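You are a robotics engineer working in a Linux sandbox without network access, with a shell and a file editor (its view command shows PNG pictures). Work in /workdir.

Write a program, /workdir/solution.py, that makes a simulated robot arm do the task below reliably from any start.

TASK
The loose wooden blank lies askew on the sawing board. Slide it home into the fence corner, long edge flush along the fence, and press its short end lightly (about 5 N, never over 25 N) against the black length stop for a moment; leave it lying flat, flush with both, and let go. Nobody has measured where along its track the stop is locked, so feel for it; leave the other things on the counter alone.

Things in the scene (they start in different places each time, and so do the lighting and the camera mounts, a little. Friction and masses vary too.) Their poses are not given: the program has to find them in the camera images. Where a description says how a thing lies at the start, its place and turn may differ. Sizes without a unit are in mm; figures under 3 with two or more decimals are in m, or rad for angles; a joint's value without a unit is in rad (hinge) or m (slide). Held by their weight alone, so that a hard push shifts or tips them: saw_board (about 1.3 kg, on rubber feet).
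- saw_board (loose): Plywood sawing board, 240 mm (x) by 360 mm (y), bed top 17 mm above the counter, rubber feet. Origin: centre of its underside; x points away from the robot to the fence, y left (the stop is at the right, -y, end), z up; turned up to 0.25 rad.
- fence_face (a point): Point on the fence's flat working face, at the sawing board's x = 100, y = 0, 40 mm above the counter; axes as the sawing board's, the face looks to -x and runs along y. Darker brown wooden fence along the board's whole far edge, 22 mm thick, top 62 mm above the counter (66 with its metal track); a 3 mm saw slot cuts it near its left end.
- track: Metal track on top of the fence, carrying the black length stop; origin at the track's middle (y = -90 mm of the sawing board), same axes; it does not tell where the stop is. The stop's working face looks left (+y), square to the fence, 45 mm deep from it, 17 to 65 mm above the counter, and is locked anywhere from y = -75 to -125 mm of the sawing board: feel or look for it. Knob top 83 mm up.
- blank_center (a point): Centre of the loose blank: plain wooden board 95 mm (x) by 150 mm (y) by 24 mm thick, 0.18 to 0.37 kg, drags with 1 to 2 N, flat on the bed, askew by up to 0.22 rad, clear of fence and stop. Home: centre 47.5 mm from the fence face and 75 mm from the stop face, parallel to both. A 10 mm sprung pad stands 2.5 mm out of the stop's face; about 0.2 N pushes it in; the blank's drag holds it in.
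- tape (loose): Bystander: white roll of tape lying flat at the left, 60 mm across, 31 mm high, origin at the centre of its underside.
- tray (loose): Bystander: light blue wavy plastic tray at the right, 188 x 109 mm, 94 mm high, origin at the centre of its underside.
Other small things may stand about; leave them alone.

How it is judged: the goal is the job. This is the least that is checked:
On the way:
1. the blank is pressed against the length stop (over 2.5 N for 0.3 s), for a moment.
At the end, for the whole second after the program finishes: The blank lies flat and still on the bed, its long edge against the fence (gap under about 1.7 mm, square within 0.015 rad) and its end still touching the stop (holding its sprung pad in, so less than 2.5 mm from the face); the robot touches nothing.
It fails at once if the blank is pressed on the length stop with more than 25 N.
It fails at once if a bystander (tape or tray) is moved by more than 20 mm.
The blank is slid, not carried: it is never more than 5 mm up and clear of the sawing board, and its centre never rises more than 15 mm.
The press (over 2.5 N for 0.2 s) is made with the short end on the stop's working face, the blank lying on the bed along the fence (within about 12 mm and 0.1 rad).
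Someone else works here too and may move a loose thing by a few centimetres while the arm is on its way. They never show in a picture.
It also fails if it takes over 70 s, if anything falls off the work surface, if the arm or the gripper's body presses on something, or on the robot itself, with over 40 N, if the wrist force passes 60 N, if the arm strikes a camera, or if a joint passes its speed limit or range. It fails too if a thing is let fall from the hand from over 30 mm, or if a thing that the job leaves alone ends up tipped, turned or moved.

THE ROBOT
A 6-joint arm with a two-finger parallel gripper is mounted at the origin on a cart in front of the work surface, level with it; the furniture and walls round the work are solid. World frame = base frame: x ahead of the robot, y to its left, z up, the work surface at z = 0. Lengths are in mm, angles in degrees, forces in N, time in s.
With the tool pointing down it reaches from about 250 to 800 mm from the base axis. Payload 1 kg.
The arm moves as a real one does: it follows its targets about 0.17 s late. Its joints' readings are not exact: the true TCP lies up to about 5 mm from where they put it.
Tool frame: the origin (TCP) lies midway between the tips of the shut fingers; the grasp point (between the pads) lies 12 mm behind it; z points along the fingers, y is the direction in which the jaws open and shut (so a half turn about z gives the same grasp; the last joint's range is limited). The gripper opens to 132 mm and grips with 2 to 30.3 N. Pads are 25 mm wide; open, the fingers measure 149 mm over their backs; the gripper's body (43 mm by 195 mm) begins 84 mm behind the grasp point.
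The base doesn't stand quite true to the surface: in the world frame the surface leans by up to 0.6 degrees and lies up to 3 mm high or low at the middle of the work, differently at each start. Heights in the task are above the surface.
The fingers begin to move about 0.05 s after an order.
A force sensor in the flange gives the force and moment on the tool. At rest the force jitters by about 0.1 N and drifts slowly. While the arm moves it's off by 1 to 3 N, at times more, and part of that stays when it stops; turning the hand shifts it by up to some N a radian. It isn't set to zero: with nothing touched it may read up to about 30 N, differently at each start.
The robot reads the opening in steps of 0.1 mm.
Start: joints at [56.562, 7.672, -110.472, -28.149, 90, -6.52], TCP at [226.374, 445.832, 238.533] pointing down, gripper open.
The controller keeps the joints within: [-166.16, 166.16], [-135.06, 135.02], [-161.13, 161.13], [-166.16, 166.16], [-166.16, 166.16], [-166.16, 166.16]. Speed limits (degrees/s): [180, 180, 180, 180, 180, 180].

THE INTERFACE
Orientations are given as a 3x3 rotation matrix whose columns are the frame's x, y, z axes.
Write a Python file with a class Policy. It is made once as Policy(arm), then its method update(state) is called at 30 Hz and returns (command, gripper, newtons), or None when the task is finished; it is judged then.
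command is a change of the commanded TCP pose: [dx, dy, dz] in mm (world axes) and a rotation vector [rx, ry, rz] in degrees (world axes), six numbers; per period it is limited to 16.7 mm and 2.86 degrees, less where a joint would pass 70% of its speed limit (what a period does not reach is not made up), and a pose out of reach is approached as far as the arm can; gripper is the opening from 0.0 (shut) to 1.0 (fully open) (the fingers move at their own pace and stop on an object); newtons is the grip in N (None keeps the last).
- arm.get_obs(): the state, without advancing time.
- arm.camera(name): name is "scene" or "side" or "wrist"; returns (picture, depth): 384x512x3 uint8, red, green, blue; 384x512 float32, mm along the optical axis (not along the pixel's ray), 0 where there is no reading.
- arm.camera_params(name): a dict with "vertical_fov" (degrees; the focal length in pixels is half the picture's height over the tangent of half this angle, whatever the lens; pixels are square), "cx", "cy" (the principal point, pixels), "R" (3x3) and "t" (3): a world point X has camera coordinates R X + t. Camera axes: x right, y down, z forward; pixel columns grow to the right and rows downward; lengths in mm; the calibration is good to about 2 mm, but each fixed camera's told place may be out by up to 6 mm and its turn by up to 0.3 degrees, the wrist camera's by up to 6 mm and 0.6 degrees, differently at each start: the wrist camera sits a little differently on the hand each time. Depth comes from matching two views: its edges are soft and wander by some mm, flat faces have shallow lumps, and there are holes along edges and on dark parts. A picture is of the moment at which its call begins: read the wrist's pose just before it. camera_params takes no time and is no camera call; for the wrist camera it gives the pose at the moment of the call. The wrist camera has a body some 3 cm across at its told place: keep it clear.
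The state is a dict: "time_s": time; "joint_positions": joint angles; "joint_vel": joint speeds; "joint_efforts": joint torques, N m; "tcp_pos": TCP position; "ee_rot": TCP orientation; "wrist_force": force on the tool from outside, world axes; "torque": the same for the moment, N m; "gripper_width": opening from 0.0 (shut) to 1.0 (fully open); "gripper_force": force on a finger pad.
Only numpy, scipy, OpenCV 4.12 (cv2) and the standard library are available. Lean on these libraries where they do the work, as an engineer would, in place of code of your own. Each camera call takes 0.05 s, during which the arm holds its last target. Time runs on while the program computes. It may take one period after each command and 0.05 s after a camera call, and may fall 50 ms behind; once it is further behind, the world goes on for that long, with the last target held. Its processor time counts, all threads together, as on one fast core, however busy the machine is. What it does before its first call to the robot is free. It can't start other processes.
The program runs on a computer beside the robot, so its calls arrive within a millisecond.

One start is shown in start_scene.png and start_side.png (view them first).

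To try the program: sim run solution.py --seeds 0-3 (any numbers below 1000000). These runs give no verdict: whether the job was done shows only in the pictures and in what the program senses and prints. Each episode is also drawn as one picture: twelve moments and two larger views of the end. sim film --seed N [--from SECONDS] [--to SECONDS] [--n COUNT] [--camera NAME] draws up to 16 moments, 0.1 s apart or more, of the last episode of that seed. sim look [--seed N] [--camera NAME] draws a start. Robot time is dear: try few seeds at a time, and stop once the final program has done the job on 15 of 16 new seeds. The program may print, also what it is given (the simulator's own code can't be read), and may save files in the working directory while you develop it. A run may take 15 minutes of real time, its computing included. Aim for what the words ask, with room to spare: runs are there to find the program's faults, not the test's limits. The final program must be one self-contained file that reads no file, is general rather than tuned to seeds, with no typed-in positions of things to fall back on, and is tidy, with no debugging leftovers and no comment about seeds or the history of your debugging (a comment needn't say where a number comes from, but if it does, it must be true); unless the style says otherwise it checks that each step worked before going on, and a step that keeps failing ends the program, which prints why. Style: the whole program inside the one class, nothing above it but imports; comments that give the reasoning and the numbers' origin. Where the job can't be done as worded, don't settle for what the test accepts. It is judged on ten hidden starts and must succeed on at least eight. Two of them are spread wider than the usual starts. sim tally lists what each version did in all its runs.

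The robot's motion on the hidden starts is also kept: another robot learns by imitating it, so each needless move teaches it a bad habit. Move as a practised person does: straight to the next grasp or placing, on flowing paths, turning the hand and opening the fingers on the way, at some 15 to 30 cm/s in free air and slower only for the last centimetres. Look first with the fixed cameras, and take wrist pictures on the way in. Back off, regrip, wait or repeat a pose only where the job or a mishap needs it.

View /workdir/start_scene.png

View /workdir/start_side.png

```bash
cd /workdir; ls -la; sim --help; sim run --help; sim look --help; sim film --help; nproc; python3 -c "import matplotlib; print(matplotlib.__version__)"
```

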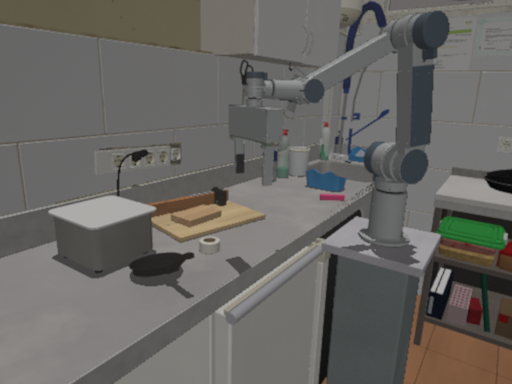

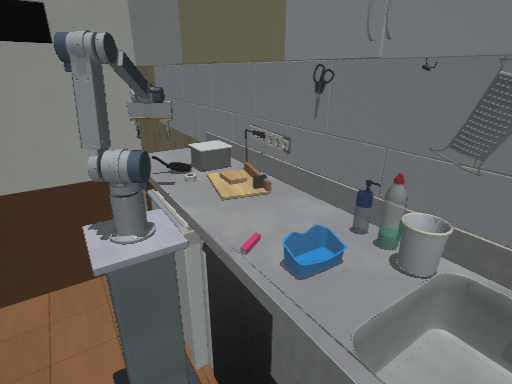

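```text
total 488
drwxr-xr-x  3 agent agent   4096 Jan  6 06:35 .
drwxr-xr-x 23 root  root    4096 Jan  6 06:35 ..
drwxr-xr-x  2 agent agent   4096 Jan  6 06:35 pics
-rw-r--r--  1 agent agent 212833 Jan  1  1970 start_scene.png
-rw-r--r--  1 agent agent 273049 Jan  1  1970 start_side.png
usage: sim [-h] {run,look,film,tally} ...

positional arguments:
  {run,look,film,tally}

options:
  -h, --help            show this help message and exit
usage: sim run [-h] [--seeds SEEDS] [--film] program

positional arguments:
  program

options:
  -h, --help     show this help message and exit
  --seeds SEEDS
  --film
usage: sim look [-h] [--seed SEED] [--camera CAMERA]

options:
  -h, --help       show this help message and exit
  --seed SEED
  --camera CAMERA
usage: sim film [-h] [--seed SEED] [--from START] [--to STOP] [--n N]
                [--camera CAMERA]

options:
  -h, --help       show this help message and exit
  --seed SEED
  --from START
  --to STOP
  --n N
  --camera CAMERA
4
Traceback (most recent call last):
  File "<string>", line 1, in <module>
    import matplotlib; print(matplotlib.__version__)
    ^^^^^^^^^^^^^^^^^
ModuleNotFoundError: No module named 'matplotlib'
```

```bash
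cd /workdir; mkdir -p data; cat > cap0.py <<'E'
import numpy as np, pickle, os, time
class Policy:
    def __init__(s, arm):
        s.arm=arm
    def update(s, st):
        d={'state':st}
        for n in ('scene','side','wrist'):
            p=s.arm.camera_params(n); im,de=s.arm.camera(n); d[n]=(im,de,p)
        k=len(os.listdir('/workdir/data'))
        pickle.dump(d,open(f'/workdir/data/s{k:02d}.pkl','wb'))
        if k==0: print(st, [d[n][2] for n in ('scene','side','wrist')])
        return None
E
sim run cap0.py --seeds 0-7; ls data pics; sim tally
```

```text
seed 0: ran (1.45 s)
  peaks (forces smoothed over 0.04 s; joint_speed as a share of its limit): {'wrist_N': 0.01, 'joint_speed': 0.0}
seed 1: ran (1.45 s)
  peaks (forces smoothed over 0.04 s; joint_speed as a share of its limit): {'wrist_N': 0.01, 'joint_speed': 0.0}
seed 2: ran (1.45 s)
  peaks (forces smoothed over 0.04 s; joint_speed as a share of its limit): {'wrist_N': 0.01, 'joint_speed': 0.0}
  printed:
    {'time_s': 0.0, 'joint_positions': array([  56.56265698,    7.70550068, -110.54174859,  -28.11077773,
             90.0001753 ,   -6.52006205]), 'joint_vel': array([-0.02782347, -0.04065273,  0.07742258,  0.08381902,  0.04211938,
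           -0.0815026 ]), 'joint_efforts': array([ 3.11279763e-03, -1.24430566e+01,  9.50692579e+00, -1.93711659e+00,
           -4.36879538e-03, -8.02226172e-03]), 'tcp_pos': array([226.0375535 , 445.32753484, 237.59106931]), 'ee_rot': array([[ 4.52702111e-01,  8.91660849e-01, -1.31502544e-03],
           [ 8.91658679e-01, -4.52703938e-01, -1.98596284e-03],
           [-2.36612250e-03, -2.73504275e-04, -9.99997163e-01]]), 'wrist_force': array([-0.25548228, -1.77558378, -8.13154549]), 'torque': array([ 0.08039014,  0.10495157, -0.02391445]), 'gripper_force': 0.0, 'gripper_width': 0.9998103186646434} [{'vertical_fov': 54.52161881129676, 'cx': 256.0618707008723, 'cy': 187.99782885422965, 'R': array([[-0.82609347, -0.56352639, -0.00275557],
           [-0.15047474,  0.2252933 , -0.96260079],
           [ 0.54307176, -0.79478358, -0.27090981]]), 't': array([ 406.02985423,  135.39094849, 1201.33519948])}, {'vertical_fov': 65.65119850243428, 'cx': 258.23235633074523, 'cy': 187.5297900450275, 'R': array([[ 0.83792604, -0.54539453, -0.02060981],
           [-0.20733314, -0.28315448, -0.93639549],
           [ 0.50486921,  0.78890326, -0.35034087]]), 't': array([-442.89715789,  188.55165535, 1093.82156766])}, {'vertical_fov': 66.44643605454021, 'cx': 260.38186803295787, 'cy': 190.74796572311888, 'R': array([[ 8.91813500e-01, -4.52403223e-01, -6.73093267e-05],
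           [-4.38403548e-01, -8.64252925e-01,  2.46716862e-01],
           [-1.11673676e-01, -2.19995920e-01, -9.69087605e-01]]), 't': array([ 23.72349755, 451.48851525, 520.52033042])}]
seed 3: ran (1.45 s)
  peaks (forces smoothed over 0.04 s; joint_speed as a share of its limit): {'wrist_N': 0.01, 'joint_speed': 0.0}
seed 4: ran (1.45 s)
  peaks (forces smoothed over 0.04 s; joint_speed as a share of its limit): {'wrist_N': 0.01, 'joint_speed': 0.0}
seed 5: ran (1.45 s)
  peaks (forces smoothed over 0.04 s; joint_speed as a share of its limit): {'wrist_N': 0.03, 'joint_speed': 0.0}
seed 6: ran (1.45 s)
  peaks (forces smoothed over 0.04 s; joint_speed as a share of its limit): {'wrist_N': 0.01, 'joint_speed': 0.0}
seed 7: ran (1.45 s)
  peaks (forces smoothed over 0.04 s; joint_speed as a share of its limit): {'wrist_N': 0.01, 'joint_speed': 0.0}
8 run
data:
s00.pkl
s01.pkl
s02.pkl
s03.pkl
s04.pkl
s05.pkl
s06.pkl
s07.pkl

pics:
version 1, cap0.py: 8 runs, on seeds 0-7; peak wrist force 0 N, highest fall 0 mm, largest shift of a thing to be left alone 0 mm
The program as it stands hasn't run.
```

```bash
cd /workdir; cat > u.py <<'E'
import numpy as np, pickle, cv2
def cloud(de,p):
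    f=192/np.tan(np.radians(p['vertical_fov']/2))
    v,u=np.mgrid[:384,:512]
    c=np.stack([(u-p['cx'])/f*de,(v-p['cy'])/f*de,de],-1)
    return (c-p['t'])@p['R']
def top(im,de,p,x0=200,x1=900,y0=-300,y1=700,res=2):
    P=cloud(de,p); m=(de>0)&(P[...,2]<150)
    P=P[m];C=im[m]; o=np.argsort(P[:,2]);P=P[o];C=C[o]
    H=int((x1-x0)/res);W=int((y1-y0)/res)
    r=((x1-P[:,0])/res).astype(int);c=((y1-P[:,1])/res).astype(int)
    k=(r>=0)&(r<H)&(c>=0)&(c<W)
    a=np.zeros((H,W,3),np.uint8);b=a.copy()
    a[r[k],c[k]]=C[k][:,::-1]
    b[r[k],c[k]]=cv2.applyColorMap(np.clip((P[k,2]+10)*255/90,0,255).astype(np.uint8)[:,None],cv2.COLORMAP_TURBO)[:,0]
    return a,b
E
python3 -c "
from u import *
D=[pickle.load(open(f'data/s{k:02d}.pkl','rb')) for k in range(8)]
for n in ('scene','side','wrist'):
  ims=[d[n][0][...,::-1] for d in D]
  cv2.imwrite(f'pics/{n}.png',np.vstack([np.hstack(ims[:4]),np.hstack(ims[4:])]))
  for d in D[:3]: print(n,-d[n][2]['R'].T@d[n][2]['t'])
rows=[]
for d in D[:2]:
  t=[top(*d[n]) for n in ('scene','side','wrist')]
  rows+= [np.hstack([x[0] for x in t]),np.hstack([x[1] for x in t])]
cv2.imwrite('pics/top.png',np.vstack(rows))
for d in D:
  s=d['state'];p=d['wrist'][2]; print(s['ee_rot'].T@(-p['R'].T@p['t']-s['tcp_pos']), (s['ee_rot'].T@p['R'].T).round(3).tolist())
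"
```

View /workdir/pics/scene.png

View /workdir/pics/wrist.png

View /workdir/pics/top.png

```text
scene [-296.6196941  1153.10735407  456.8997702 ]
scene [-290.74319732 1166.63293982  448.09357817]
scene [-291.07874316 1154.06002519  451.55510135]
side [ -142.02876851 -1051.08383809   550.64129459]
side [ -169.55447335 -1051.27271863   544.1153711 ]
side [ -163.62130835 -1050.18487192   538.33775973]
wrist [234.90565048 515.44520558 393.04156719]
wrist [234.90824994 515.44332085 393.0429622 ]
wrist [234.90284627 515.44400922 393.04547443]
[  66.16782097  -23.8777272  -155.60096978] [[0.0, -0.97, -0.244], [1.0, 0.0, 0.0], [-0.0, -0.244, 0.97]]
[  66.16725222  -23.87940897 -155.60371103] [[0.0, -0.97, -0.244], [1.0, 0.0, 0.0], [-0.0, -0.244, 0.97]]
[  66.16572889  -23.88211059 -155.60167314] [[0.0, -0.97, -0.244], [1.0, 0.0, 0.0], [-0.0, -0.244, 0.97]]
[  66.1659653   -23.88146365 -155.60240043] [[0.0, -0.97, -0.244], [1.0, 0.0, 0.0], [-0.0, -0.244, 0.97]]
[  66.19782829  -23.87473526 -155.66913152] [[0.0, -0.97, -0.244], [1.0, 0.0, 0.0], [-0.0, -0.244, 0.97]]
[  66.1665287   -23.88323722 -155.60091965] [[0.0, -0.97, -0.244], [1.0, 0.0, 0.0], [-0.0, -0.244, 0.97]]
[  66.16530673  -23.88163732 -155.60284296] [[0.0, -0.97, -0.244], [1.0, 0.0, 0.0], [-0.0, -0.244, 0.97]]
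[  66.16520743  -23.88345161 -155.59958081] [[0.0, -0.97, -0.244], [1.0, 0.0, 0.0], [-0.0, -0.244, 0.97]]
```

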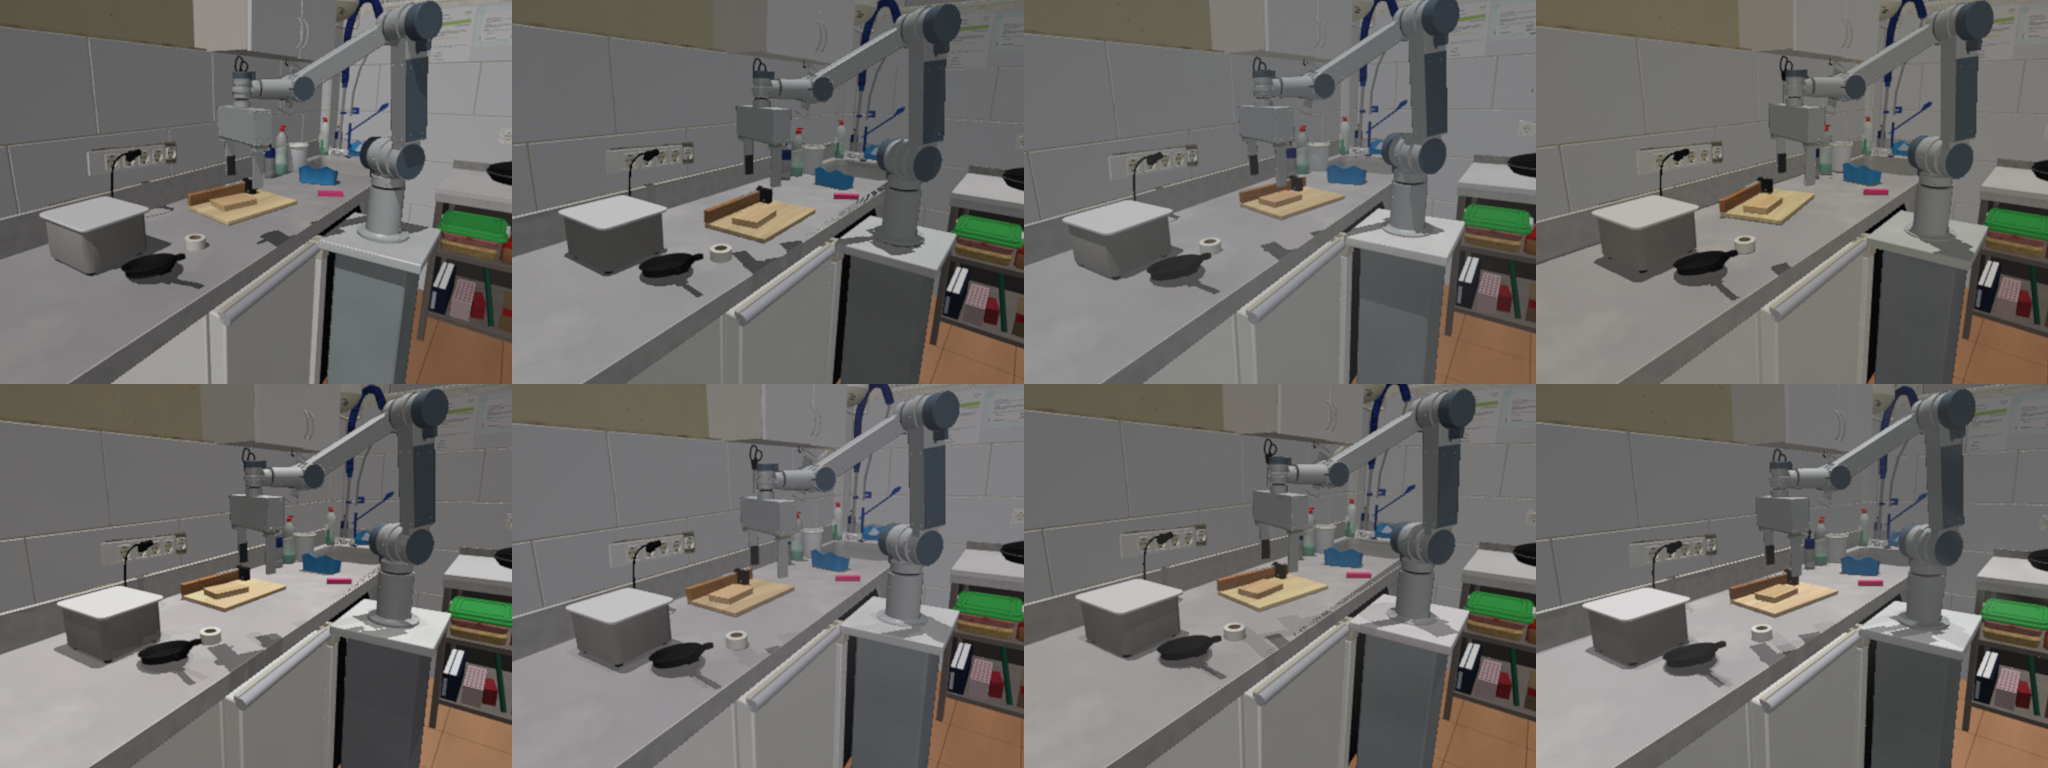

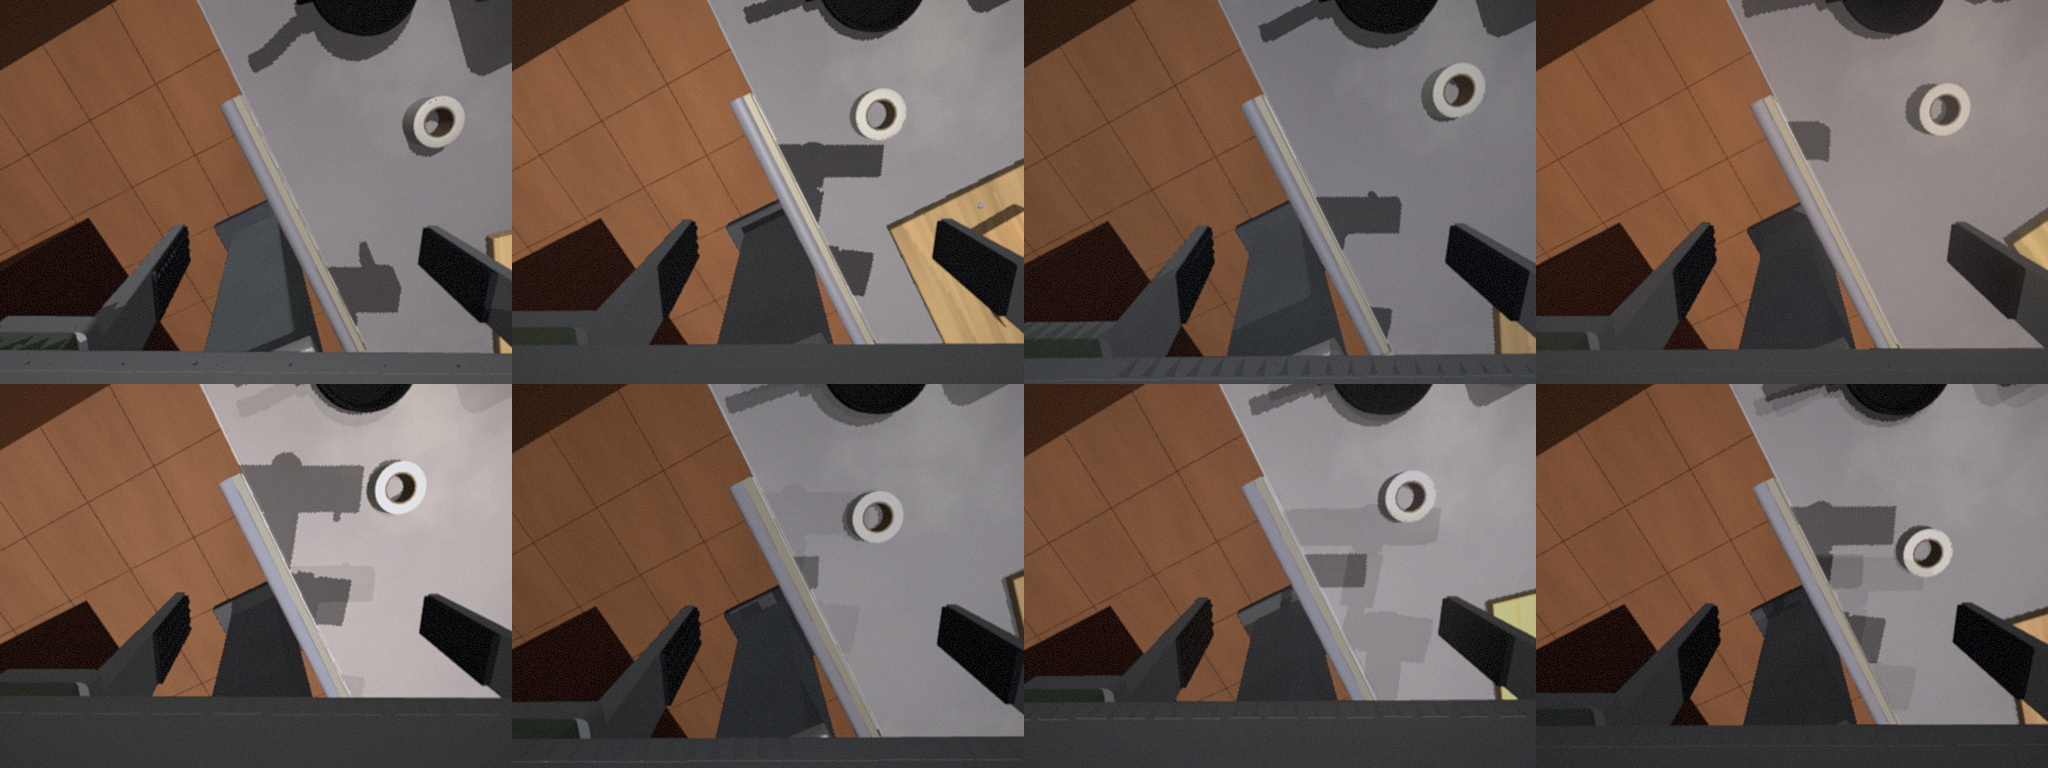

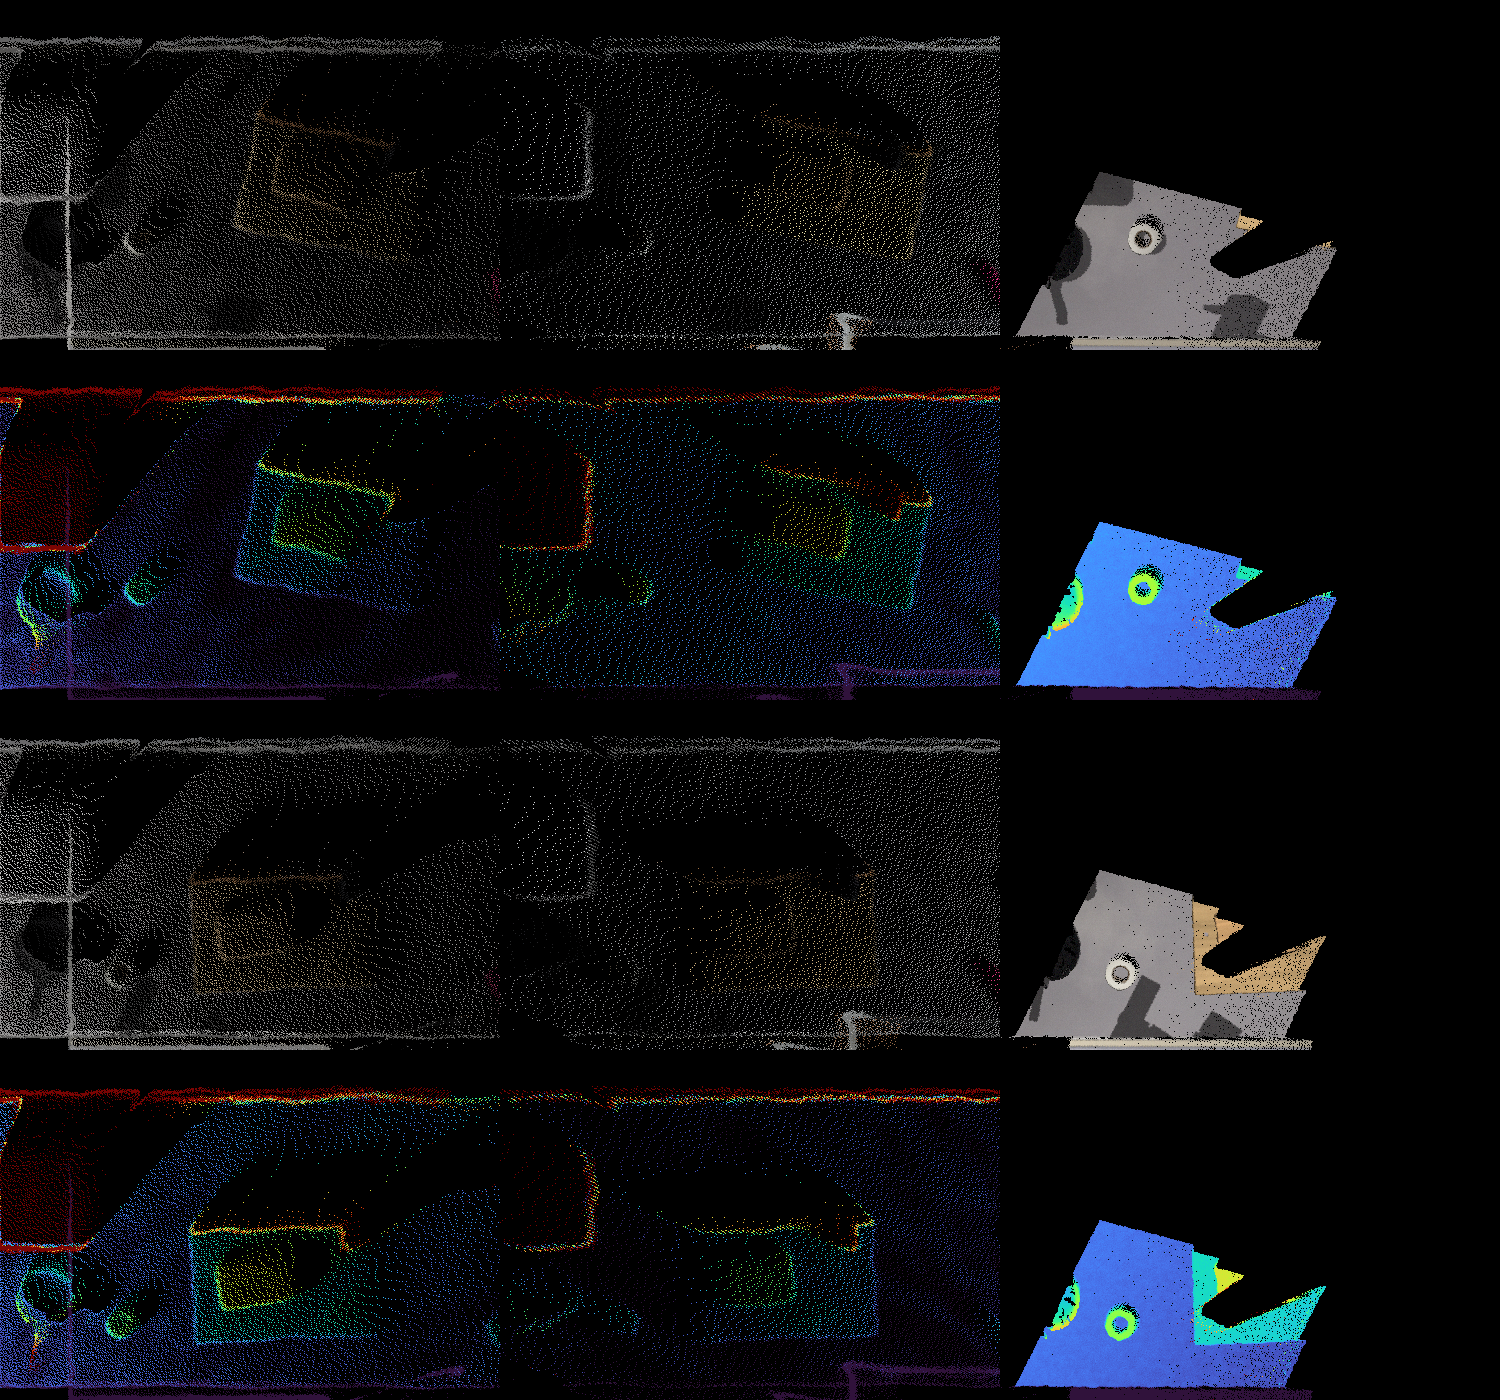

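```bash
cd /workdir; cat > t1.py <<'E'
from u import *
import time
D=[pickle.load(open(f'data/s{k:02d}.pkl','rb')) for k in range(8)]
out=[]
for d in D:
  a=np.zeros((450,500,3),np.uint8);b=a.copy()
  for n in ('scene','side'):
    im,de,p=d[n];P=cloud(de,p);hsv=cv2.cvtColor(im,cv2.COLOR_RGB2HSV)
    m=(de>0)&(P[...,0]>260)&(P[...,0]<790)&(abs(P[...,1])<500)&(abs(P[...,2])<110)
    wood=(hsv[...,0]>4)&(hsv[...,0]<35)&(hsv[...,1]>65)&(hsv[...,2]>40)
    g=P[m&~wood&(abs(P[...,2])<20)]
    k=np.ones(len(g),bool)
    for t in (10,6,4,4):
      c=np.linalg.lstsq(np.c_[g[k,:2]-[530,50],np.ones(k.sum())],g[k,2],rcond=None)[0]; r=g[:,2]-np.c_[g[:,:2]-[530,50],np.ones(len(g))]@c;k=abs(r)<t
    Q=P[m&wood];h=Q[:,2]-np.c_[Q[:,:2]-[530,50],np.ones(len(Q))]@c
    print(n,c.round(4),r[k].std().round(2),len(Q),np.histogram(h,np.arange(-4,72,4))[0], np.median(hsv[m&wood],0),np.percentile(hsv[m&~wood][:,1],[50,95]))
    col=cv2.applyColorMap(np.clip(h*255/70,0,255).astype(np.uint8)[:,None],cv2.COLORMAP_TURBO)[:,0]
    for q,cc in zip(Q,col): cv2.circle(a,(int(320-q[1]),int(760-q[0])),2,cc.tolist(),-1)
  out.append(a)
cv2.imwrite('pics/top.png',np.vstack([np.hstack(out[:4]),np.hstack(out[4:])]))
im,de,p=D[0]['scene'];P=cloud(de,p)
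m=(de>0)&(P[...,2]>300)&(P[...,0]>400)&(P[...,0]<780)&(P[...,1]>-400);print(np.percentile(P[m],[0,1,5,50],axis=0))
E
python3 t1.py
```

View /workdir/pics/top.png

```text
scene [-1.70e-03  8.80e-03 -8.53e+00] 1.97 2581 [  0  37 158 314 327 388 258 121 144 180 189 152 103  68  88  48   6   0] [ 19.  86. 166.] [  6. 178.]
side [0.0052 0.0116 4.0432] 1.98 1849 [  0   8  54 123 466 462 149  70  52  77 145  90  23  35  33  33  26   0] [ 22.  87. 229.] [ 11. 209.]
scene [ 1.520e-02 -1.700e-03  3.245e+00] 1.99 3099 [  0  12 125 204 561 655 267 182 127 126 238 283  70  61  79  86  23   0] [ 18.  86. 169.] [  3. 178.]
side [ 1.300e-02 -2.500e-03 -6.002e+00] 1.98 1781 [  0   8  58 103 267 445 239 148  71 119 131  38  26  30  50  31  12   3] [ 19. 100. 204.] [  8. 207.]
scene [0.002  0.0069 1.1876] 1.93 2072 [  0  17  92 239 330 394 207  90 106 153 170 130  51  38  40  14   0   1] [ 18.  76. 165.] [  3. 139.]
side [-0.0031  0.0062  1.0706] 2.08 2325 [  0  13  81 138 309 792 257 107  70  65  65 103 151  45  46  51  30   2] [ 19.  93. 206.] [ 11. 210.]
scene [-5.000e-03  1.500e-03 -2.581e+00] 1.99 2326 [  3  40  99 198 343 467 263 134 121 137 155 157  48  60  56  30  10   1] [ 20.  92. 159.] [ 16. 175.]
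side [-9.1000e-03 -2.4000e-03 -4.6719e+00] 1.94 1951 [  0   9  54  91 212 444 354 162  93  78 115 122  63  40  56  47  11   0] [ 21. 101. 213.] [  6. 214.]
scene [2.0000e-04 3.2000e-03 3.8457e+00] 2.03 2229 [  0  20 110 169 316 371 190  97 134 155 195 151  92  66  82  67  14   0] [ 18.  89. 164.] [ 10. 177.]
side [2.1000e-03 1.3300e-02 5.7792e+00] 1.99 1770 [  0  12  66 160 454 438  97  70  53  61  93 105  31  30  38  32  15  14] [ 22.  93. 239.] [  8. 215.]
scene [ 9.0000e-04 -1.4000e-03  6.8368e+00] 2.08 2603 [  0  17 133 187 374 598 196 124 149 152 222 177  59  62  87  52   9   2] [ 16.  83. 160.] [  6. 143.]
side [-2.2000e-03  2.6000e-03  6.4415e+00] 2.01 1675 [  0   6  58 190 424 276 159  91  64  86 118  66  28  34  43  25   6   1] [ 17.  92. 193.] [ 16. 222.]
scene [-7.0000e-03 -1.0000e-03  4.3566e+00] 2.0 2675 [  0  28 133 160 340 567 304 135 120 152 249 200  73  69  72  50  21   1] [ 19.  84. 171.] [  8. 144.]
side [-5.3000e-03  9.0000e-04  1.3407e+00] 1.99 1864 [  0   4  48  98 294 621 220  72  59  66 123 105  24  22  17  33  41  17] [ 21.  96. 213.] [  5. 173.]
scene [0.0033 0.007  1.3404] 2.04 2520 [  0  12 124 190 556 495 141 111 110 144 194 113 100  73  84  59  14   0] [ 17.  84. 186.] [  6. 136.]
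side [0.0076 0.0083 3.7205] 1.91 1522 [  0  11  62 102 260 415 122  67  67  80  99  97  24  29  44  24  16   1] [ 21.  84. 238.] [  9. 155.]
[[ 403.04125209 -399.76635921  300.8044877 ]
 [ 579.74269567 -395.2024538   396.67631791]
 [ 585.33231819 -370.16051293  587.86419592]
 [ 597.01139965 -129.9537688   679.95862077]]
```

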